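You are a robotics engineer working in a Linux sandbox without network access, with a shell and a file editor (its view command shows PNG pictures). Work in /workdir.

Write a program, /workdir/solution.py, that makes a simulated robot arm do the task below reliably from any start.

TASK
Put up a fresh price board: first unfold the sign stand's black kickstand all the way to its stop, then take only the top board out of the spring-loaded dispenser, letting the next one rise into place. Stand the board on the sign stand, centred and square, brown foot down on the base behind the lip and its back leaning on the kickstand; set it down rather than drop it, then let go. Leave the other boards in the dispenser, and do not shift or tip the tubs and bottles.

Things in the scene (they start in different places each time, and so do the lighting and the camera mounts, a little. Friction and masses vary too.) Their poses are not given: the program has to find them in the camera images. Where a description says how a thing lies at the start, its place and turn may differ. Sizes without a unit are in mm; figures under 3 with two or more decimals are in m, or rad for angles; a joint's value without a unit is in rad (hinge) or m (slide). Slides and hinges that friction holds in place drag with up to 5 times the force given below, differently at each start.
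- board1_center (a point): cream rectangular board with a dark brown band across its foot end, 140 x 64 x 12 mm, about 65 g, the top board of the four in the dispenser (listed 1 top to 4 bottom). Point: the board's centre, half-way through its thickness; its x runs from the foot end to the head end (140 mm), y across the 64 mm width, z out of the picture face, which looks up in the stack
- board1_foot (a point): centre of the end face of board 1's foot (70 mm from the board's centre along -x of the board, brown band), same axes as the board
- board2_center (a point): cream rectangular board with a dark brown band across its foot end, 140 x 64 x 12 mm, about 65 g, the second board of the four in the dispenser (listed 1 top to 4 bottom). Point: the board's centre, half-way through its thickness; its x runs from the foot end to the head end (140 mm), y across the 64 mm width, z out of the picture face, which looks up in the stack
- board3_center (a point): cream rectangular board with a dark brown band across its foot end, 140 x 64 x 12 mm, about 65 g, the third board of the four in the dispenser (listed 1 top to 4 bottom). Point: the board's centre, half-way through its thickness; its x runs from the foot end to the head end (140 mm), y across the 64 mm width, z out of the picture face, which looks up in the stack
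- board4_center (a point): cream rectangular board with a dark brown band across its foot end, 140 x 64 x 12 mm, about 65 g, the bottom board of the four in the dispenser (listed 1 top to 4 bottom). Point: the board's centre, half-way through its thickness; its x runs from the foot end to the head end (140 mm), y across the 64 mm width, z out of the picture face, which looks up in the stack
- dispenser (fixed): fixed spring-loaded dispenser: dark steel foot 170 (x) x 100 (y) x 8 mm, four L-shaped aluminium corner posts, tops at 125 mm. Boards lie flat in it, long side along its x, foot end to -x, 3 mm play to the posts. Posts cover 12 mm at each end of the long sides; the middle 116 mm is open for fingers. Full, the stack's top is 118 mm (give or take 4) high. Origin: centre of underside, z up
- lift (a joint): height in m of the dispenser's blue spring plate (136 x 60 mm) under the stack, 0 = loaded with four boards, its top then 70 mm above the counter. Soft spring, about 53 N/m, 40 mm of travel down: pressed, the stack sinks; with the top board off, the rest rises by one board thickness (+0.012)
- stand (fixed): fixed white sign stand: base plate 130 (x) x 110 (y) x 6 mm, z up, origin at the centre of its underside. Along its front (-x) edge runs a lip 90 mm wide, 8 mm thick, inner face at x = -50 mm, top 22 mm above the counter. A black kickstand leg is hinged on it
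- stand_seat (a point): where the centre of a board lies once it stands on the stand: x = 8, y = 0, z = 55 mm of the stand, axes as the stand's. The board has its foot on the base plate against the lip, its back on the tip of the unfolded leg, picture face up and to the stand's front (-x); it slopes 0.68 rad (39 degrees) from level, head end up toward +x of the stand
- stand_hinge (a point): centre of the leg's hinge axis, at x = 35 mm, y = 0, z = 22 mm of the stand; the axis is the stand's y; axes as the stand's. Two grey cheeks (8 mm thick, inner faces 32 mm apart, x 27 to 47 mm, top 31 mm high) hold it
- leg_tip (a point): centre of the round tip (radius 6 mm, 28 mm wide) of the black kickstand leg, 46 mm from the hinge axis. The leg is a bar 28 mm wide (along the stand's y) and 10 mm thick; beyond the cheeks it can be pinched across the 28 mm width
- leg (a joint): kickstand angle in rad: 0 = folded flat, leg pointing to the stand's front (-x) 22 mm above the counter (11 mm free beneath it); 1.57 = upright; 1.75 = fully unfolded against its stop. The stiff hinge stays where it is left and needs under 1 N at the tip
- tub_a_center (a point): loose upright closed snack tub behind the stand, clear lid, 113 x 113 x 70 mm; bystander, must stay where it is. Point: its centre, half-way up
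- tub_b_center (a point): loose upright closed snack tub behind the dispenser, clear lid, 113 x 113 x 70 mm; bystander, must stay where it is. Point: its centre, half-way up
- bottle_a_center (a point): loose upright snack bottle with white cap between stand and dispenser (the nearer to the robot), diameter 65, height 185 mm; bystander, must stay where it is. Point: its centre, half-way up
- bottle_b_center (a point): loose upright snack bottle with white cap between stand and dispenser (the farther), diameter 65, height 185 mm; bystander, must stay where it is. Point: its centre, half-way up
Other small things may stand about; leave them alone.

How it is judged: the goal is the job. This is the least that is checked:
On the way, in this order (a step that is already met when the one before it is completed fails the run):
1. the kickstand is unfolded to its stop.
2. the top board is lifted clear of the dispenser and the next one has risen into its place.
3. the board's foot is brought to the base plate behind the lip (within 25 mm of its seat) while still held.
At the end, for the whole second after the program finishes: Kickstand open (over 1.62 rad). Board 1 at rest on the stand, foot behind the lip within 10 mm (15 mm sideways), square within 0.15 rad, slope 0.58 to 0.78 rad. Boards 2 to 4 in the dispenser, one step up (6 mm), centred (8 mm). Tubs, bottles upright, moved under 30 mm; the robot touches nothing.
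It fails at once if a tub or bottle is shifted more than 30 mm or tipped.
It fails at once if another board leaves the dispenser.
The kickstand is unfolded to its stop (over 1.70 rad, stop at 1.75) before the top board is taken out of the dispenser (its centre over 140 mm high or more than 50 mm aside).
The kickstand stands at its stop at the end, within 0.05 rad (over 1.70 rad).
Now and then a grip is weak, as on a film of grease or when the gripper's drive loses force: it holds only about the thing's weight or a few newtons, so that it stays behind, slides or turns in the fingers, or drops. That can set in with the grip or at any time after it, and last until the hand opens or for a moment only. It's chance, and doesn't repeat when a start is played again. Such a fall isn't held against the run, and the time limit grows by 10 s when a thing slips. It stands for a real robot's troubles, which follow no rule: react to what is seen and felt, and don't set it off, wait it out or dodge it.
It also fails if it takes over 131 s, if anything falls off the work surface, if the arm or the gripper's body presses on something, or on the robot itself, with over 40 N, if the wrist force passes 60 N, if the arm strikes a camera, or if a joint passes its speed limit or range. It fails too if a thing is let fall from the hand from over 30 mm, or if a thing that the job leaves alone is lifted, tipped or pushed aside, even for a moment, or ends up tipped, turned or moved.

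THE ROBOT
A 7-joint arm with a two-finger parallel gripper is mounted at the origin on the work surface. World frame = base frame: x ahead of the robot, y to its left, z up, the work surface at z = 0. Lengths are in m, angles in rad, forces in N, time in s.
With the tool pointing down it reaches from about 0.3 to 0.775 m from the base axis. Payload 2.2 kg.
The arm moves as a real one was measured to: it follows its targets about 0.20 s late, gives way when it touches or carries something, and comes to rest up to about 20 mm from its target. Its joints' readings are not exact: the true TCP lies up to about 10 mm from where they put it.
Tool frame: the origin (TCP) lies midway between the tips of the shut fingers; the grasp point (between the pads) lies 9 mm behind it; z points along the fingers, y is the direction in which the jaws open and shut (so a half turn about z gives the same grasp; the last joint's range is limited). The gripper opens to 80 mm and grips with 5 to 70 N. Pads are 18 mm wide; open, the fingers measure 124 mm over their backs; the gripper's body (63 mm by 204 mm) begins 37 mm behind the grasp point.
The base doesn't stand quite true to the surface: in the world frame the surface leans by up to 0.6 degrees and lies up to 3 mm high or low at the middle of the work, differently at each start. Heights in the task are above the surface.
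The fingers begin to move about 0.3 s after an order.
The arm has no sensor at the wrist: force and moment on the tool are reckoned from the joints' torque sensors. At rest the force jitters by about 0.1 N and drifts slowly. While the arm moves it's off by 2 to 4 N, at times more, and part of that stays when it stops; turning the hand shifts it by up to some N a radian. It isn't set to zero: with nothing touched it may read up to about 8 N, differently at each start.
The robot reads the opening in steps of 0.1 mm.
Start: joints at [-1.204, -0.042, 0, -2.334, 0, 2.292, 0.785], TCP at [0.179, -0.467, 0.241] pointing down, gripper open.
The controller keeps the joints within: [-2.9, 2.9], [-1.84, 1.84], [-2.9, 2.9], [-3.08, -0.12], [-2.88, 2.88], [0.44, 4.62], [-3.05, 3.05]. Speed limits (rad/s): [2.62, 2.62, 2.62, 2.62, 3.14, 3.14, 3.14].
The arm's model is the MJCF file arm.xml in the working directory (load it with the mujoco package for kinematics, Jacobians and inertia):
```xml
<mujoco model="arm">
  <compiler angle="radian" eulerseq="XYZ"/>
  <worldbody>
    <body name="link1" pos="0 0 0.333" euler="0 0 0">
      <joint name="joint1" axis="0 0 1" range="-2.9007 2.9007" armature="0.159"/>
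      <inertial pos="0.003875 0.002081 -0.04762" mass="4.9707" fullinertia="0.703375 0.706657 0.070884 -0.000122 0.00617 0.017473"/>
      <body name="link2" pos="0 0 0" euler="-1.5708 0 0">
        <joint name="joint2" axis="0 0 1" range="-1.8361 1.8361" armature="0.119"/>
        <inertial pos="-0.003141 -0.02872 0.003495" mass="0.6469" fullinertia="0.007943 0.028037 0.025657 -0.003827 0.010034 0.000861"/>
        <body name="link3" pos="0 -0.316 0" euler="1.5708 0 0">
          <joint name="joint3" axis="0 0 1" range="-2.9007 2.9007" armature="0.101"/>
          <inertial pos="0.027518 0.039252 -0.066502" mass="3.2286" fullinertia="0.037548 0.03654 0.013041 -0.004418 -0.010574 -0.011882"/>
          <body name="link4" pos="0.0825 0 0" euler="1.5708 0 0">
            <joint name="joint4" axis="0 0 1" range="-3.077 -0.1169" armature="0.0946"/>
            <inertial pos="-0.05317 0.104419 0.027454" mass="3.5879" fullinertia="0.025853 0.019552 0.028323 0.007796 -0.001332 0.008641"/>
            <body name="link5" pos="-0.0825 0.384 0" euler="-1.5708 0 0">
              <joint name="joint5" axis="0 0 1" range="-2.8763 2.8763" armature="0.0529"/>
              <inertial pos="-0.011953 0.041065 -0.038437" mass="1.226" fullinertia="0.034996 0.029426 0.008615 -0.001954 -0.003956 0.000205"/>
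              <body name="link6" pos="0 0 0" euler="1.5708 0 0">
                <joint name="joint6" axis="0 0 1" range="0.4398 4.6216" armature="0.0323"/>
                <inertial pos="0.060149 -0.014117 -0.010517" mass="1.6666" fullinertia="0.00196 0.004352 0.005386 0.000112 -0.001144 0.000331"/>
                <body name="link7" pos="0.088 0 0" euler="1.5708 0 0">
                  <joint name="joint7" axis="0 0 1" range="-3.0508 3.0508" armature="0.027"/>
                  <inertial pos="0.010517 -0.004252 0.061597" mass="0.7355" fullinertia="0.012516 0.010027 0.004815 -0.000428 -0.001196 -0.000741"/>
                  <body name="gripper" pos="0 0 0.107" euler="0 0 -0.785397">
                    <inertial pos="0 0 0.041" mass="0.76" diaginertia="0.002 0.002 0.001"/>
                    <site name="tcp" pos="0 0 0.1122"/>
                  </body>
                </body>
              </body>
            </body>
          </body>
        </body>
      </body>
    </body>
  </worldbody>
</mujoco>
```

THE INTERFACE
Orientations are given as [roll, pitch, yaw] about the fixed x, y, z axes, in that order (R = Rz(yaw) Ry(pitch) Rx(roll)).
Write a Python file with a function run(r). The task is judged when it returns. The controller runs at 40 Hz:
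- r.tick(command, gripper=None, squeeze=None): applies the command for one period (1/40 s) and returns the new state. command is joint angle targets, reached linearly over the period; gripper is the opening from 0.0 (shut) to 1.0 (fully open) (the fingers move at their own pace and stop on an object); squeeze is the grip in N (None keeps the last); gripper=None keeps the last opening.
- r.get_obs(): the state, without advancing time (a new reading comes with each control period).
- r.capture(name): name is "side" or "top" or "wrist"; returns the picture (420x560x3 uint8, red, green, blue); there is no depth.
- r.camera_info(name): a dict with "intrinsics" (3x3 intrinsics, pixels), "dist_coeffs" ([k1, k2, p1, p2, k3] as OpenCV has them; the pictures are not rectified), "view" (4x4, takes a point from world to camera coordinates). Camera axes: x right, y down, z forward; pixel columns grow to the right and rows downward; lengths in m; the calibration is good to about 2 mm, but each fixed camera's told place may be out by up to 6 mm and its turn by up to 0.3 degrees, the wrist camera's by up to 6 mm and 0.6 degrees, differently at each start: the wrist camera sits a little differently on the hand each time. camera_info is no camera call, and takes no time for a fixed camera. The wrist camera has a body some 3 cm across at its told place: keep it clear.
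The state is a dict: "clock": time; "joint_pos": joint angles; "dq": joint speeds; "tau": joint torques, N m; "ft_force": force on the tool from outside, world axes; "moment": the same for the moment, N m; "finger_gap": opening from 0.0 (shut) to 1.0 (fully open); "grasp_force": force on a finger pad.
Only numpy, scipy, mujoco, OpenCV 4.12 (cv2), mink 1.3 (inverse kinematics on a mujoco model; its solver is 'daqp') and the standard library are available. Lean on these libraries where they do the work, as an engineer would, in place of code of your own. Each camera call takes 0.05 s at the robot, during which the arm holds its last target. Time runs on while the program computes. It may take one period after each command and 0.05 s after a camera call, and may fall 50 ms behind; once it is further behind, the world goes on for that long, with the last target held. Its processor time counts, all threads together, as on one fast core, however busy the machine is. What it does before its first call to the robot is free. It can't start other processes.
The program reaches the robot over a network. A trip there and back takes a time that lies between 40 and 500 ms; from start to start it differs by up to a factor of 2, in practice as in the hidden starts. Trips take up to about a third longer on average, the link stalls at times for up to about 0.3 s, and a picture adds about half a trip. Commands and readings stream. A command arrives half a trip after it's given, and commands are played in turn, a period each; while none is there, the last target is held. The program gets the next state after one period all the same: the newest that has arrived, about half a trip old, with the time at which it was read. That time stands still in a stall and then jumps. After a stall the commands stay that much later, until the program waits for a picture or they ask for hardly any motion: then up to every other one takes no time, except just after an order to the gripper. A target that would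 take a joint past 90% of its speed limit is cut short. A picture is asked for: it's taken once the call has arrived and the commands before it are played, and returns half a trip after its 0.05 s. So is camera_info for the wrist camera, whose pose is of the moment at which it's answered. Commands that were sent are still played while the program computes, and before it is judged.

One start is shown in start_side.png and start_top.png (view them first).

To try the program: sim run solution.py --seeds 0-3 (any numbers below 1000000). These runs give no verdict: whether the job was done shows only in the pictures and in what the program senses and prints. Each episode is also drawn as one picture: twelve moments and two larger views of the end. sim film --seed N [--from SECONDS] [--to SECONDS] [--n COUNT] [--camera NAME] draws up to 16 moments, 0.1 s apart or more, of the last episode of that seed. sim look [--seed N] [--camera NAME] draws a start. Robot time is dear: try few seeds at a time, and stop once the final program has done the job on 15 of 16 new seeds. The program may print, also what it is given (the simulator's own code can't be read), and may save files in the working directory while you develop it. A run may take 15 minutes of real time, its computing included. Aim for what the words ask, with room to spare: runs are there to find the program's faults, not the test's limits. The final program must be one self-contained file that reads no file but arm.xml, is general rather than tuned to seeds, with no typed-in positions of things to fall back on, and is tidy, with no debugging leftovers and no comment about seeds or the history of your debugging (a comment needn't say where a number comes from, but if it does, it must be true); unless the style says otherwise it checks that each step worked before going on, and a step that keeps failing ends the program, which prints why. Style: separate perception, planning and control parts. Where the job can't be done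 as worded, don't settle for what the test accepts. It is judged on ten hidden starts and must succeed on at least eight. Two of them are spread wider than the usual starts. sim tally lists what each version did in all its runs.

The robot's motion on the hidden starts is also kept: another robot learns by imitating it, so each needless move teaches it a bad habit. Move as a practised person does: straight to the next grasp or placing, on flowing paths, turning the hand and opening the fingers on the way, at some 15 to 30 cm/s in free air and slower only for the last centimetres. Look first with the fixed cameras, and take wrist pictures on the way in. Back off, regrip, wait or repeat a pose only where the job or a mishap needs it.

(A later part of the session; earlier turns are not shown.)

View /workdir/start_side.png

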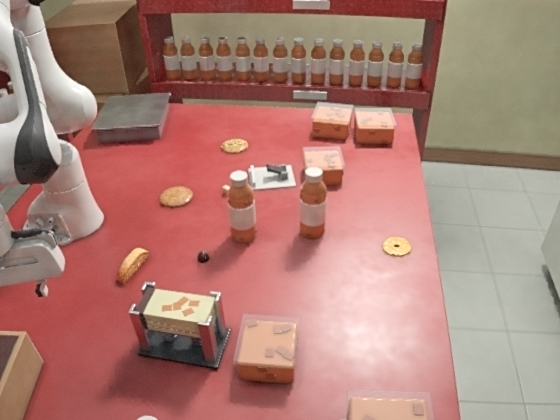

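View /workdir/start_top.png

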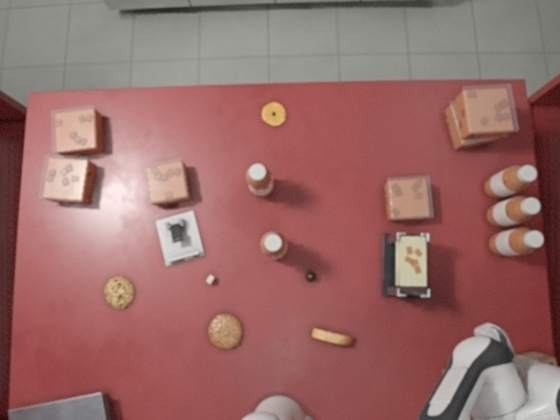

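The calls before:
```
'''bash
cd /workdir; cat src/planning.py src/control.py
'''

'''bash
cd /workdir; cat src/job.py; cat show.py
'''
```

```text

# ======================================================================== planning

ROOM = 0.014            # clearance sought while working
TRAVEL_ROOM = 0.025     # and while travelling
BULKY_HEIGHT = 0.21     # allowed for a large thing that is seen only from above
PINCH_GAP, PINCH_RADIUS = 0.050, 0.043
BITE = 0.0083           # how far the fingertips reach below the top board's face


def body_spheres():
    """Rows (x, y, z, radius) that outline the gripper's body, the camera and the flange."""
    outline = [(0, 0.104), (0.011, 0.104), (0.022, 0.104), (0.027, 0.09), (0.03, 0.07), (0.032, 0.045), (0.032, 0.015)]
    shell = [(sx * x, sy * y, z, 0) for (x, y), sx, sy, z
             in product(outline, (1, -1), (1, -1), np.linspace(-0.046, -0.112, 5))]
    return np.array(shell + [(0.0815, 0.0137, -0.0926, 0.022), (0.05, 0.01, -0.1, 0.02), (0, 0, -0.145, 0.046),
                             (0, 0.065, -0.134, 0.026), (0, 0, -0.2, 0.055)])


def finger_spheres(gap):
    return np.array([(0, side * (gap / 2 + out), z, 0.011) for side in (1, -1)
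                     for out, z in ((0.006, -0.008), (0.011, -0.03))])


def board_spheres(held):
    rim = [(x, y, -BOARD_HALF[2]) for x in np.linspace(-0.07, 0.07, 9) for y in (-0.032, 0, 0.032)]
    return np.c_[apply(held, rim), np.zeros(len(rim))]


BODY = body_spheres()
WRIST = {"link5": np.array([(0, 0.07, 0, 0.065), (0, 0.08, -0.1, 0.05), (0, 0, -0.22, 0.065)]),
         "link6": np.array([(0, 0, 0, 0.06), (0.088, 0.03, 0, 0.06)])}


def box_distance(points, frame, low, high):
    """Signed distance to a box given by its corners in an upright frame."""
    excess = np.abs(apply(inv(frame), points) - np.add(low, high) / 2) - np.subtract(high, low) / 2
    return np.linalg.norm(np.maximum(excess, 0), axis=-1) + np.minimum(excess.max(-1), 0)


def column_distance(points, base, radius, height):
    out, up = np.linalg.norm(points[..., :2] - base[:2], axis=-1) - radius, points[..., 2] - base[2] - height
    return np.hypot(np.maximum(out, 0), np.maximum(up, 0)) + np.minimum(np.maximum(out, up), 0)


@dataclass
class Swing:
    """Hand poses that unfold the kickstand."""
    approach: list
    arc: list               # ends beyond the stop, so that the soft arm presses the leg home
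    eased: np.ndarray
    retreat: list


@dataclass
class Placing:
    """Hand poses that stand the board on its foot, slide it to the lip and lay it on the leg."""
    above: np.ndarray
    descent: list           # ends a little inside the plate and the lip
    seated: np.ndarray


class Planner:
    """Chooses hand poses and paths that keep clear of the things in a scene."""

    def __init__(self, kinematics, scene):
        self.kin, self.scene = kinematics, scene

    def clearance(self, poses, spheres, fixtures=True):
        """For each pose, the least distance of its spheres to the bystanders and, if asked, the rest."""
        poses, scene = np.asarray(poses), self.scene
        points = spheres[:, :3] @ poses[:, :3, :3].transpose(0, 2, 1) + poses[:, None, :3, 3]
        columns = [(base, *part) for base in scene.bottles
                   for part in ((BOTTLE_RADIUS, SHOULDER_HEIGHT), (NECK_RADIUS, BOTTLE_HEIGHT))]
        columns += [(base, radius, BULKY_HEIGHT) for base, radius in scene.bulky]
        boxes = [(tub, (-TUB_HALF, -TUB_HALF, -1), (TUB_HALF, TUB_HALF, TUB_HEIGHT)) for tub in scene.tubs]
        if fixtures:
            columns.append((np.zeros(3), 0.115, 0.4))       # the robot's own base
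            boxes += [(scene.dispenser, (-0.08, -0.042, -1), (0.08, 0.042, POST_TOP)),
                      (scene.stand, (-0.06, -0.045, -1), (0.05, 0.045, 0.025))]

        def near(base):
            return np.linalg.norm(poses[:, :2, 3] - base[:2], axis=1).min() < 0.3

        gaps = [column_distance(points, *column) for column in columns if near(column[0])]
        gaps += [box_distance(points, *box) for box in boxes if near(box[0][:3, 3])]
        gaps.append(points[..., 2] - scene.stand[2, 3] + (0 if fixtures else 1))
        return (np.min(gaps, 0) - spheres[:, 3]).min(1)

    def hand_clearance(self, poses, gap):
        return np.minimum(self.clearance(poses, BODY), self.clearance(poses, finger_spheres(gap), False))

    def wrist_clearance(self, joints):
        return np.min([self.clearance([self.kin.link(q, name) for q in joints], WRIST[name]) for name in WRIST], 0)

    def post_clearance(self, tool):
        """Of the open fingers to the dispenser's corner posts."""
        fingers = finger_spheres(FULL_GAP)
        points = np.abs(apply(inv(self.scene.dispenser) @ tool, fingers[:, :3]))
        return (box_distance(points, np.eye(4), (0.058, 0.02, -1), (0.079, 0.041, POST_TOP)) - fingers[:, 3]).min()

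    def bottle_side(self):
        """+1 if the bottle nearest to the stand is on its left, else -1."""
        return np.sign(min(apply(inv(self.scene.stand), self.scene.bottles), key=np.linalg.norm)[1])

    def choose(self, options, keys_of, room_of, gap, what):
        """The best settings among (awkwardness, settings) options.

        keys_of(*settings) gives the main hand poses, room_of(*settings) the clearance of the whole
        motion. Clearance counts up to ROOM, and a unit of awkwardness as much as 3 mm of it.
        """
        def score(room, awkwardness):
            return np.minimum(room, ROOM) - 0.003 * awkwardness

        options = sorted(options)
        best, best_score, best_room = None, -np.inf, -np.inf
        for start in range(0, len(options), 16):
            batch = [option for option in options[start:start + 16] if score(ROOM, option[0]) > best_score]
            if not batch:
                break
            keys = np.array([keys_of(*settings) for _, settings in batch])
            rooms = self.hand_clearance(keys.reshape(-1, 4, 4), gap).reshape(len(batch), -1).min(1)
            bounds = score(rooms, np.array([awkwardness for awkwardness, _ in batch]))
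            for i in np.argsort(-bounds):
                if bounds[i] <= best_score + 0.0005:
                    break
                awkwardness, settings = batch[i]
                room = min(rooms[i], room_of(*settings))
                if score(room, awkwardness) <= best_score:
                    continue
                joints = [self.kin.joints_for(tool) for tool in keys[i]]
                if any(q is None for q in joints):
                    continue
                room = min(room, self.wrist_clearance(joints).min())
                awkwardness += 2 * max(max(np.hypot(q[2], q[4]) for q in joints) - 0.6, 0)
                if score(room, awkwardness) > best_score:
                    best, best_score, best_room = settings, score(room, awkwardness), room
        self.last = best_room
        if best_room < -0.01:
            raise Failure(f"there is no room for the hand to {what}")
        return best

    def route(self, q, goal, held=None):
        """Joint path of the lowest arch from q to the goal that clears everything.

        A held board is first lifted straight up.
        """
        start, loose, lift = self.kin.tool(q), finger_spheres(FULL_GAP), []
        if held is not None:
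            loose, lift = np.r_[loose, board_spheres(held)], [shifted(start, (0, 0, up)) for up in (0.02, 0.045)]
        takeoff = lift[-1] if lift else start
        level = (goal[:3, 3] - takeoff[:3, 3]) * [1, 1, 0]
        best, best_lack = None, np.inf
        for top, lead in product(max(takeoff[2, 3], goal[2, 3]) + np.arange(0.0, 0.25, 0.03), (0.25, 0.05)):
            corners = [*lift, shifted(takeoff, lead * level + (0, 0, top - takeoff[2, 3])),
                       shifted(goal, -lead * level + (0, 0, top - goal[2, 3])), goal]
            joints = self.kin.sweep(q, corners, 0.03 if lift else 0.0)
            poses = np.array([self.kin.tool(knot) for knot in joints])
            from_ends = np.linalg.norm(poses[:, None, :3, 3] - poses[[0, -1], :3, 3], axis=-1)
            lack = -np.inf
            for room in (self.clearance(poses, BODY), self.clearance(poses, loose, False),
                         self.clearance(poses, loose), self.wrist_clearance(joints)):
                needed = np.minimum(TRAVEL_ROOM, (room[[0, -1]] + 0.15 * from_ends).min(1)) - 0.003
                lack = max(lack, (needed - room).max())
            if lack <= 0:
                return joints
            if lack < best_lack - 0.003:
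                best, best_lack = joints, lack
        return best

    def viewpoint(self, thing, slant, distance):
        """A pose from which the wrist camera shows the thing.

        The hand is turned like the thing and slants in the plane of the arm, as far as there is room.
        """
        bearing = np.arctan2(thing[1, 3], thing[0, 3])

        def keys_of(slant, distance):
            tool = hand_pose(thing[:3, 3], slant, 0, bearing) @ pose(turn=(0, 0, bearing - yaw_of(thing)))
            return [tool @ pose((0.27 * distance - 0.056, 0, -distance))]

        def room_of(*settings):
            return self.hand_clearance(keys_of(*settings), FULL_GAP)[0] - 0.012

        options = [(3 * abs(change) + 12 * more, (slant + change, distance + more))
                   for change, more in product((0, -0.1, -0.2, -0.3, 0.3), (0, 0.02, 0.04, 0.06, 0.09))]
        return keys_of(*self.choose(options, keys_of, room_of, FULL_GAP, "take a picture"))[0]

    def leg_swing(self, angle, start):
        """Unfold the leg from an angle, pinching it so lightly that its tip turns between the pads."""
        stand = self.scene.stand

        def at(a, tilt_from, tilt_to, roll, yaw):
            tilt = np.interp(a, (0.2, LEG_STOP), (tilt_from, tilt_to))
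            return stand @ backed(hand_pose(leg_point(a, PINCH_RADIUS), tilt, roll, yaw), -0.007)

        def beyond(tool, extra):
            return shifted(tool, extra * stand[:3, 0])

        def keys_of(*turns):
            return [at(angle, *turns), beyond(at(LEG_STOP, *turns), 0.01)]

        def approach(pinch):
            ways = [[shifted(pinch, (0, 0, rise)), pinch] for rise in (0.06, 0.14)]
            rooms = [min(self.hand_clearance(curve([start, *way], 10), PINCH_GAP).min(), ROOM) for way in ways]
            return ways[np.argmax(rooms)], max(rooms)

        def swing(*turns):
            arc = [at(a, *turns) for a in np.linspace(angle, LEG_STOP, 8)]
            eased = beyond(arc[-1], 0.007)
            return Swing(approach(arc[0])[0], [*arc[1:], beyond(arc[-1], 0.02)], eased,
                         [shifted(eased, (0, 0, 0.035)), stand @ hand_pose((0.025, 0, 0.16))])

        def room_of(*turns):
            plan = swing(*turns)
            poses = np.r_[curve([start, *plan.approach], 10), plan.arc[:-1], curve([plan.eased, *plan.retreat], 6)]
            tips = apply(inv(stand) @ plan.approach[-1], list(product((-PAD_HALF, PAD_HALF), (-0.037, 0.037), [0])))
            return min(self.hand_clearance(poses, PINCH_GAP).min(), tips[:, 2].min() + 0.003)

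        side = self.bottle_side()
        options = [(0.8 * abs(a - 0.1) + 0.8 * abs(b) + 6 * roll + 6 * abs(yaw), (a, b, side * roll, yaw))
                   for a, b, roll, yaw in product((0.1, 0.35, 0.6, 0.85, -0.2, -0.45), (0, 0.3, 0.6, -0.35),
                                                  (0, 0.12, 0.24, 0.36), (0, 0.2, -0.2))]
        return swing(*self.choose(options, keys_of, room_of, PINCH_GAP, "unfold the kickstand"))

    def placing(self, held, lean):
        """With a sideways lean, which keeps the hand off a close bottle, one corner of the foot lands first."""
        rest = apply(pose(SEAT, (0, -SLOPE, 0)), FOOT_EDGE) + (0, 0, BOARD_HALF[1] * abs(np.sin(lean)))
        hand = pose(-FOOT_EDGE) @ inv(held)

        def at(back, up, steeper):
            foot = pose(rest + (back, 0, up), (lean, 0, 0)) @ pose(turn=(0, -SLOPE - steeper, 0))
            return self.scene.stand @ foot @ hand

        return Placing(at(0.008, 0.045, 0.06), [at(0.008, 0.004, 0.09), at(0.007, -0.002, 0.08), at(-0.004, -0.004, 0.01)],
                       at(0, 0, 0))

    def withdrawal(self, tool):
        """Where the open hand goes from a placed board: straight back if there is room, else straight up."""
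        ways = [backed(tool, 0.085), shifted(tool, (0, 0, 0.085))]
        rooms = [min(self.hand_clearance(curve([tool, way], 5), FULL_GAP).min(), TRAVEL_ROOM) for way in ways]
        return ways[np.argmax(rooms)], max(rooms)

    def board_grasp(self, board):
        """The hand's pose in the board's frame and the lean, with room both to take and to place it."""
        def grasp(along, tilt):
            return hand_pose((along, 0, BOARD_HALF[2] - BITE + PAD_HALF * abs(np.sin(tilt))), tilt)

        def keys_of(along, tilt, lean):
            put = self.placing(inv(grasp(along, tilt)), lean)
            return [board @ grasp(along, tilt), put.above, put.descent[-1]]

        def room_of(*settings):
            take, above, seated = keys_of(*settings)
            poses = np.r_[curve([shifted(take, (0, 0, 0.085)), take], 4), curve([above, seated], 4)]
            return min(self.hand_clearance(poses, FULL_GAP).min(), self.withdrawal(seated)[1],
                       self.post_clearance(take) + 0.008)

        side = self.bottle_side()
        options = [(40 * abs(along) + 2 * abs(tilt + 0.25) + 22 * lean, (along, tilt, side * lean))
                   for along, tilt, lean in product(np.linspace(-0.042, 0.042, 7),
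                                                    (-0.25, -0.37, -0.5, -0.1, 0.05, 0.2, 0.35, 0.5), (0, 0.06, 0.12))]
        along, tilt, lean = self.choose(options, keys_of, room_of, FULL_GAP, "take and place the board")
        return grasp(along, tilt), lean


# ======================================================================== control

class Arm:
    """Smooth tool motions on a soft, late arm, and the gripper.

    The arm behaves as a spring and damper between target and joints, partly in joint space and
    partly at the flange, with dry friction and an unmodelled load (fitted to recorded motions).
    Targets are offset by the stretch that this predicts; a slow integrator removes the rest.
    """
    JOINT_SPRING = np.diag([40.0, 30, 50, 25, 35, 25, 10])
    JOINT_DAMPER = np.diag([5.2, 7.25, 6.2, 6.1, 3.27, 2.52, 1.27])
    FLANGE_SPRING = np.array([400.0] * 3 + [15.0] * 3)
    FLANGE_DAMPER = np.array([37.0] * 3 + [2.0] * 3)
    FRICTION = np.array([0.66, 0.9, 0.68, 0.7, 0.78, 0.58, 0.35])
    LOAD, BIAS = 3.4, np.array([0, -0.43, 0, -0.22, 0.09, 0.12, -0.04])
    # True minus read joint angles, fitted to wrist pictures of the stand from different poses.
    READING_OFFSET = np.array([0, 0.004, 0.007, -0.011, 0.010, 0.013, 0])
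    ACCELERATION = 0.6
    JOINT_SPEED, JOINT_ACCELERATION = 1.3, 3.4
    FULL_SQUEEZE = 70.0

    def __init__(self, robot, kinematics):
        self.robot, self.kin = robot, kinematics
        self.state = robot.get_obs()
        self.q = self.joints                            # where the joints are meant to be
        self.sent = deque([self.q] * 32, maxlen=32)
        self.sliding = np.zeros(7)                      # direction in which friction was last overcome
        self.trim = np.zeros(7)                         # integrated torque
        self.periods, self.free_for = 0, 0              # periods in all, and since the last contact
        self.squeeze, self.orders = 20.0, {}
        self.lost_at = None                             # where a thing left the fingers during a motion

    @property
    def joints(self):
        return self.state["joint_pos"] + self.READING_OFFSET

    @property
    def goal(self):
        return self.kin.tool(self.q)

    @property
    def tool(self):
        return self.kin.tool(self.joints)

    @property
    def gap(self):
        return self.state["finger_gap"] * FULL_GAP

    @property
    def still(self):
        return np.abs(self.state["dq"]).max() < 0.012

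    def spring_and_damper(self, J):
        return self.JOINT_SPRING + J.T * self.FLANGE_SPRING @ J, self.JOINT_DAMPER + J.T * self.FLANGE_DAMPER @ J

    def tick(self, dq=np.zeros(7), ddq=np.zeros(7), free=True):
        """One period toward self.q. The integrator runs only while the tool is free of contact."""
        inertial, J, rise = self.kin.dynamics(self.q, dq, ddq)
        spring, damper = self.spring_and_damper(J)
        self.sliding += (np.sign(dq) - self.sliding) * np.minimum(np.abs(dq) * DT / 0.001, 0.4)
        self.sent.append(self.q)
        self.periods += 1
        self.free_for = self.free_for + 1 if free else 0
        if self.free_for > self.sent.maxlen:
            # The delay varies, so the reading is compared with the nearest of the recent targets.
            errors = np.array(self.sent)[:-8] - self.joints
            error = errors[np.linalg.norm(errors, axis=1).argmin()]
            gain = 1.2 / (1 + (np.linalg.norm(self.state["dq"]) / 0.3) ** 2)
            self.trim = np.clip(self.trim + gain * DT * spring @ error, -2.5, 2.5)
        torque = inertial + damper @ dq + self.FRICTION * self.sliding + self.LOAD * rise + self.BIAS + self.trim
        target = self.q + np.linalg.solve(spring, torque) - self.READING_OFFSET
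        self.state = self.robot.tick(target, **self.orders)
        self.orders = {}

    def trajectory(self, knots, speed, leave, arrive):
        """Joint angles, speeds and accelerations per period, slower near the ends where asked."""
        poses = np.array([self.kin.tool(q) for q in knots])
        length = max(np.linalg.norm(np.diff(poses[:, :3, 3], axis=0), axis=1).sum(),
                     0.1 * np.linalg.norm(turn_of(inv(poses[0]) @ poses[-1])), 1e-4)
        path = CubicSpline(np.linspace(0, length, len(knots)), knots)
        s = np.linspace(0, length, 200)
        limit = np.minimum.reduce([np.full_like(s, speed), leave + 4 * s, arrive + 4 * (length - s),
                                   self.JOINT_SPEED / (np.abs(path(s, 1)).max(axis=1) + 1e-9),
                                   np.sqrt(self.JOINT_ACCELERATION / (np.abs(path(s, 2)).max(axis=1) + 1e-9))])
        limit[[0, -1]] = 0
        v = np.sqrt((limit ** 2 + 2 * self.ACCELERATION * np.abs(s[:, None] - s)).min(axis=1))
        times = np.r_[0, np.cumsum(2 * np.diff(s) / (v[1:] + v[:-1]))]
        progress = np.interp(np.arange(-3 * DT, times[-1] + 5 * DT, DT), times, s)
        q = gaussian_filter1d(path(progress), 2.0, axis=0, mode="nearest", truncate=2.0)
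        dq = np.gradient(q, DT, axis=0)
        return q, dq, gaussian_filter1d(np.gradient(dq, DT, axis=0), 1.5, axis=0, mode="constant")

    def play(self, knots, speed=0.28, leave=1.0, arrive=1.0, free=True, holding=None):
        """Follow a joint path. If a thing of width `holding` leaves the fingers, stop and return False."""
        harder = min(1.75 * self.squeeze, self.FULL_SQUEEZE)
        for self.q, dq, ddq in zip(*self.trajectory(knots, speed, leave, arrive)):
            self.tick(dq, ddq, free)
            if holding and not self.holds(holding):
                self.lost_at = self.tool[:3, 3]
                self.brake(dq)
                return False
            if holding and self.state["grasp_force"] < 0.25 * self.squeeze and self.squeeze < harder:
                self.order(0.0, harder)
        return True

    def move(self, corners, exact=(True, True), **how):
        return self.play(self.kin.follow(self.q, corners, exact), **how)

    def brake(self, dq, periods=12):
        for left in np.linspace(1, 0, periods):
            self.q = self.q + left * dq * DT
            self.tick(left * dq, -dq / (periods * DT), free=False)

    def wait(self, done, timeout):
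        for _ in range(round(timeout / DT)):
            if done():
                return True
            self.tick(free=False)
        return done()

    def rest(self):
        """Wait until the readings show the end of the last motion."""
        start = self.periods
        self.wait(lambda: self.periods - start > 12 and self.still, 1.5)

    def nudge(self):
        """Free the joints that have stuck short of their angles."""
        error = self.q - self.joints
        self.trim += 0.7 * self.spring_and_damper(self.kin.dynamics(self.q, 0, 0)[1])[0] @ error
        self.sliding = np.where(np.abs(error) > 0.0005, 0.8 * np.sign(error), self.sliding)

    def order(self, gap, squeeze=None):
        """Send the fingers to a gap with the next command."""
        self.squeeze = squeeze or self.squeeze
        self.orders = {"gripper": gap / FULL_GAP, "squeeze": self.squeeze}

    def holds(self, width):
        return abs(self.gap - width) < 0.006

    def close(self, width, squeeze):
        """Shut the fingers; True if they then grip a thing of that width firmly."""
        def firm():
            return self.holds(width) and self.state["grasp_force"] > 0.8 * squeeze

        self.lost_at = None
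        self.order(0.0, squeeze)
        self.wait(lambda: firm() or self.gap < width - 0.006, 2.0)
        return firm()

    def release(self, gap, ease_to=None):
        """Open the fingers, and ease off to a pose in the time they take to start moving."""
        start = self.periods
        self.order(gap)
        if ease_to is not None:
            self.move([ease_to], speed=0.05, free=False)
        self.wait(lambda: (self.periods - start) * DT > 0.5, 1.0)

    def picture(self, name):
        image = self.robot.capture(name)
        self.state = self.robot.get_obs()
        self.sent.extend([self.q] * self.sent.maxlen)
        self.free_for += self.sent.maxlen
        return image
```

```text

# ======================================================================== the job

BOARD_WIDTH = 2 * BOARD_HALF[1]
STACKED = pose((0, 0, STACK_TOP - BOARD_HALF[2]))       # the top board in the dispenser's frame
SEATED = pose(SEAT, (0, -SLOPE, 0))                     # the placed board in the stand's frame
LAST_TRY_BY = 112.0                                     # s; a later try would not end in time


class Job:
    def __init__(self, robot):
        self.kin = Kinematics()
        self.arm = Arm(robot, self.kin)
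        self.cameras = {name: robot.camera_info(name) for name in ("top", "side", "wrist")}
        self.told_mount = self.cameras["wrist"]["view"] @ self.kin.tool(self.arm.state["joint_pos"])
        self.finger_fits = []
        self.surveyed = survey(self.fixed_view("top"))
        self.first_side_view = self.fixed_view("side")
        self.planner = Planner(self.kin, self.surveyed)
        self.found_dispenser = None

    @property
    def scene(self):
        return self.planner.scene

    def say(self, text):
        print(f"{self.arm.state['clock']:5.1f} s  {text}")

    def dbg(self,*a): pass

    def fixed_view(self, name):
        return View(self.arm.picture(name), self.cameras[name], self.cameras[name]["view"])

    def wrist_view(self):
        """A wrist picture in world coordinates. Wide open fingers in it correct the camera's told mount."""
        image, info = self.arm.picture("wrist"), self.cameras["wrist"]
        if self.arm.gap > FULL_GAP - 0.002 and len(self.finger_fits) < 3:
            fingers, share = locate_fingers(View(image, info, self.told_mount), self.arm.gap)
            self.dbg('fingers',fingers[:3,3]*1e3,share)
            if share > 0.75:
                self.finger_fits.append(pose_vector(fingers))
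        correction = pose(*np.split(np.median(self.finger_fits, 0), 2)) if self.finger_fits else np.eye(4)
        return View(image, info, self.told_mount @ correction @ inv(self.arm.tool))

    def travel(self, goal):
        self.arm.order(FULL_GAP)
        self.arm.play(self.planner.route(self.arm.q, goal))

    # ---- the kickstand

    def look_at_stand(self):
        """Update the stand's pose and return the leg's angle."""
        for _ in range(3):
            view = self.wrist_view()
            stand, share = locate_stand(view, self.scene.stand)
            self.dbg('stand',stand[:3,3]*1e3,share)
            if share > 0.6:
                self.planner.scene = self.surveyed.corrected(stand)
                return leg_angle(view, stand)
        raise Failure("the wrist camera does not find the stand")

    def unfold_leg(self):
        arm = self.arm
        self.travel(self.planner.viewpoint(self.scene.stand, 0.36, 0.185))     # from above, the angle is unclear
        angle = self.look_at_stand()
        for squeeze in (9.0, 12.0, 16.0, 12.0):
            self.say(f"kickstand at {angle:.2f} rad")
            swing = self.planner.leg_swing(min(angle, LEG_STOP), arm.goal)
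            self.dbg('room',self.planner.last*1e3)
            arm.order(PINCH_GAP)
            arm.move(swing.approach, exact=(False, True), arrive=0.05)
            if (arm.close(LEG_WIDTH, squeeze)
                    and arm.move(swing.arc, speed=0.09, arrive=0.04, free=False, holding=LEG_WIDTH)):
                arm.release(FULL_GAP, swing.eased)
                arm.move(swing.retreat, exact=(True, False))
            else:
                self.say("no firm hold on the kickstand")
                arm.release(PINCH_GAP)
                arm.order(FULL_GAP)
                arm.move([shifted(arm.goal, (0, 0, 0.08)), swing.retreat[-1]], exact=(True, False))
            angle = self.look_at_stand()
            if angle >= LEG_STOP - 0.005:       # the stop reads as about 1.77
                self.say(f"kickstand at its stop (reads {angle:.2f} rad)")
                return
        raise Failure("the kickstand does not reach its stop")

    # ---- the board

    def in_stack(self, board):
        offset = pose_vector(inv(self.scene.dispenser @ STACKED) @ board)
        return (np.abs(offset) < (0.012, 0.012, 0.008, 0.06, 0.06, 0.12)).all()

    def loose_board(self, view):
        """A board in a wrist view that is not part of the stack, or None."""
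        supports = self.scene.stand[2, 3] + np.array([0, TUB_HEIGHT, POST_TOP])
        return next((board for board in find_boards(view, supports) if not self.in_stack(board)), None)

    def sight_board(self, guess, stacked, first):
        """Go above a board and find it exactly. After a slip, a loose board there comes before the stack."""
        grasp, _ = self.planner.board_grasp(guess)
        self.travel(shifted(guess @ grasp, (0, 0, 0.085)))
        for _ in range(3):
            view = self.wrist_view()
            loose = None if first else self.loose_board(view)
            if loose is not None:
                return loose
            board, share = locate_top_board(view, guess) if stacked else fit_board(view, guess)
            self.dbg('board',board[:3,3]*1e3,turn_of(board),share)
            if share > 0.7 and self.finger_fits:
                if first:
                    self.found_dispenser = pose(board[:3, 3], (0, 0, yaw_of(board))) @ inv(STACKED)
                    self.planner.scene = self.surveyed.corrected(self.scene.stand, self.found_dispenser)
                return board
        raise Failure("the wrist camera does not find both the board and the fingers")

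    def grip_board(self, take):
        """Grip across the width, so shallowly that the next board stays free."""
        arm = self.arm
        arm.move([shifted(take, (0, 0, 0.04)), take], arrive=0.025)
        for _ in range(4):
            firm = arm.close(BOARD_WIDTH, 40.0)
            too_deep = take[2, 3] - arm.tool[2, 3]
            self.dbg('grip',arm.gap*1e3,(arm.tool-arm.goal)[:3,3]*1e3)
            if firm and -0.0025 < too_deep < 0.0018:
                return True
            if not arm.holds(BOARD_WIDTH):
                return False
            self.say("the grip is " + ("at the wrong depth" if firm else "weak") + "; gripping again")
            arm.release(FULL_GAP)
            arm.nudge()
        return False

    def carry_board(self, held, lean):
        """Bring the board over the stand; returns how it then lies in the hand, or None if it is lost."""
        arm = self.arm
        path = self.planner.route(arm.q, self.planner.placing(held, lean).above, held)
        for _ in range(3):
            if not arm.play(path, leave=0.05, holding=BOARD_WIDTH):
                return None
            view = self.wrist_view()
            if not arm.holds(BOARD_WIDTH):
                return None
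            expected, held = held, locate_held_board(view, arm.tool, held)
            change = pose_vector(inv(expected) @ held)
            self.dbg('inhand',change[:3]*1e3,change[3:])
            if abs(change[4]) < 0.12 and abs(change[0]) < 0.01:
                break
            self.say("the board has shifted in the fingers; following it")
            path = self.kin.follow(arm.q, [self.planner.placing(held, lean).above])
        return held

    def set_board_down(self, held, lean):
        """Lower the foot until the plate holds the hand up, then let go. False if the board is lost first."""
        arm, put = self.arm, self.planner.placing(held, lean)
        corners = put.descent
        for _ in range(4):
            if not arm.move(corners, speed=0.15, arrive=0.012, free=False, holding=BOARD_WIDTH):
                return False
            arm.rest()
            held_up = arm.tool[:3, 3] - arm.goal[:3, 3]
            self.dbg('pressed',held_up@self.scene.stand[:3,:3]*1e3)
            if not arm.holds(BOARD_WIDTH):
                return False
            if held_up[2] > 0.0015:
                break
            corners = [shifted(arm.goal, (0, 0, -0.004))]
        arm.release(FULL_GAP, shifted(arm.goal, 0.6 * held_up))
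        arm.move([self.planner.withdrawal(arm.goal)[0]], leave=0.08)
        return True

    def inspect_board(self):
        """The pose of the board just let go (None if not seen), and whether it stands as it should."""
        view, stand = self.wrist_view(), self.scene.stand
        board, share = fit_board(view, stand @ SEATED)
        if share < 0.6:
            board = self.loose_board(view)
            if board is None:
                return None, False
        seen, stand_share = fit_stand(view, stand, 0.003)
        placed = inv(seen if stand_share > 0.4 else stand) @ board
        foot = apply(placed, FOOT_EDGE) - apply(SEATED, FOOT_EDGE)
        self.dbg('final',share,stand_share)
        self.say(f"board's foot {np.round(1000 * foot, 1)} mm from its seat, "
                 f"slope {pitch_of(placed):.2f} rad, turned {yaw_of(placed):.2f} rad")
        return board, ((np.abs(foot) < (0.008, 0.01, 0.008)).all() and abs(yaw_of(placed)) < 0.1
                       and abs(pitch_of(placed) - SLOPE) < 0.07)

    def search_board(self, place):
        """Find a board that fell near a place: there, then wherever the fixed cameras show cream."""
        def look(point):
            level = self.scene.stand[2, 3]
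            self.travel(self.planner.viewpoint(pose((point[0] + 0.04, point[1], level)), 0.0, 0.3))
            return self.loose_board(self.wrist_view())

        board = look(place)
        for name in ("top", "side"):
            if board is not None:
                break
            view = self.fixed_view(name)
            stack = view.project(apply(self.surveyed.dispenser, (0, 0, STACK_TOP)))
            points = [view.on_level(patch.mean(0), 0.012) for patch in cream_patches(view, 150)
                      if cv2.pointPolygonTest(patch, stack, True) < -5]
            points = [p for p in points if np.linalg.norm(p[:2] - place[:2]) < 0.35 and np.hypot(*p[:2]) > 0.28]
            if points:
                board = look(min(points, key=lambda p: np.linalg.norm(p[:2] - place[:2])))
        return board

    def check_stack(self):
        shift = stack_shift(self.first_side_view, self.fixed_view("side"), self.surveyed.dispenser)
        self.dbg('stack',-1 if shift is None else shift)
        if shift is None:
            self.say("the dispenser is hidden from the side camera")
        elif shift < -0.008:
            raise Failure("the next board has not risen in the dispenser")

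    def put_up_board(self):
        arm = self.arm
        board, stacked = self.scene.dispenser @ STACKED, True
        for attempt in range(6):
            if arm.state["clock"] > LAST_TRY_BY:
                break
            board = self.sight_board(board, stacked, attempt == 0)
            grasp, lean = self.planner.board_grasp(board)
            self.dbg('room',self.planner.last*1e3,grasp[0,3],pitch_of(grasp),lean)
            held = self.carry_board(inv(arm.tool) @ board, lean) if self.grip_board(board @ grasp) else None
            if held is not None and self.set_board_down(held, lean):
                board, seated = self.inspect_board()
                if seated:
                    self.check_stack()
                    return
                self.say("the board is not seated")
                place = self.scene.stand[:3, 3]
            else:
                self.say("the board is not in the fingers")
                place = arm.tool[:3, 3] if arm.lost_at is None else arm.lost_at
                board = board if np.linalg.norm(place[:2] - board[:2, 3] - board[:2, 0] * grasp[0, 3]) < 0.03 else None
                arm.release(FULL_GAP)
            if board is None:
                board = self.search_board(place)
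            if board is None:
                raise Failure("the fallen board is not to be found with its picture up")
            stacked = self.in_stack(board)
        raise Failure("the board does not stay in the fingers or on the stand")


def run(r):
    try:
        job = Job(r)
        job.unfold_leg()
        job.put_up_board()
        job.say("done")
    except Failure as failure:
        print("Stopped:", failure)
import pickle,sys,cv2,numpy as np
exec(open('src/head.py').read())
from an2 import plot
kin=Kinematics();ims=[]
for f in sys.argv[1:]:
    D=pickle.load(open(f,'rb'));ims+=[p[1][...,::-1] for p in D['pics']]
ims=(ims+[ims[0]*0]*2)[:(len(ims)+2)//3*3]
cv2.imwrite('m.png',np.vstack([np.hstack(ims[i:i+3]) for i in range(0,len(ims),3)]))
L=D['log'];S=inv(D['stand']);P=np.array([(S@kin.tool(l[1]['joint_pos']))[:3,3] for l in L]);G=np.array([(S@kin.tool(l[2]))[:3,3] for l in L]);t=np.array([l[1]['clock'] for l in L])
V=np.linalg.norm(np.gradient(G,axis=0),axis=1)*40
plot([[P[:,i],G[:,i]] for i in (0,2)]+[[V],[np.array([l[1]['finger_gap']*80 for l in L]),np.array([l[1]['grasp_force'] for l in L])],list(np.array([l[1]['ft_force'] for l in L]).T),list(np.array([l[0] for l in L]).T[[0,2,4,6]]),[t]],'m0.png')
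```

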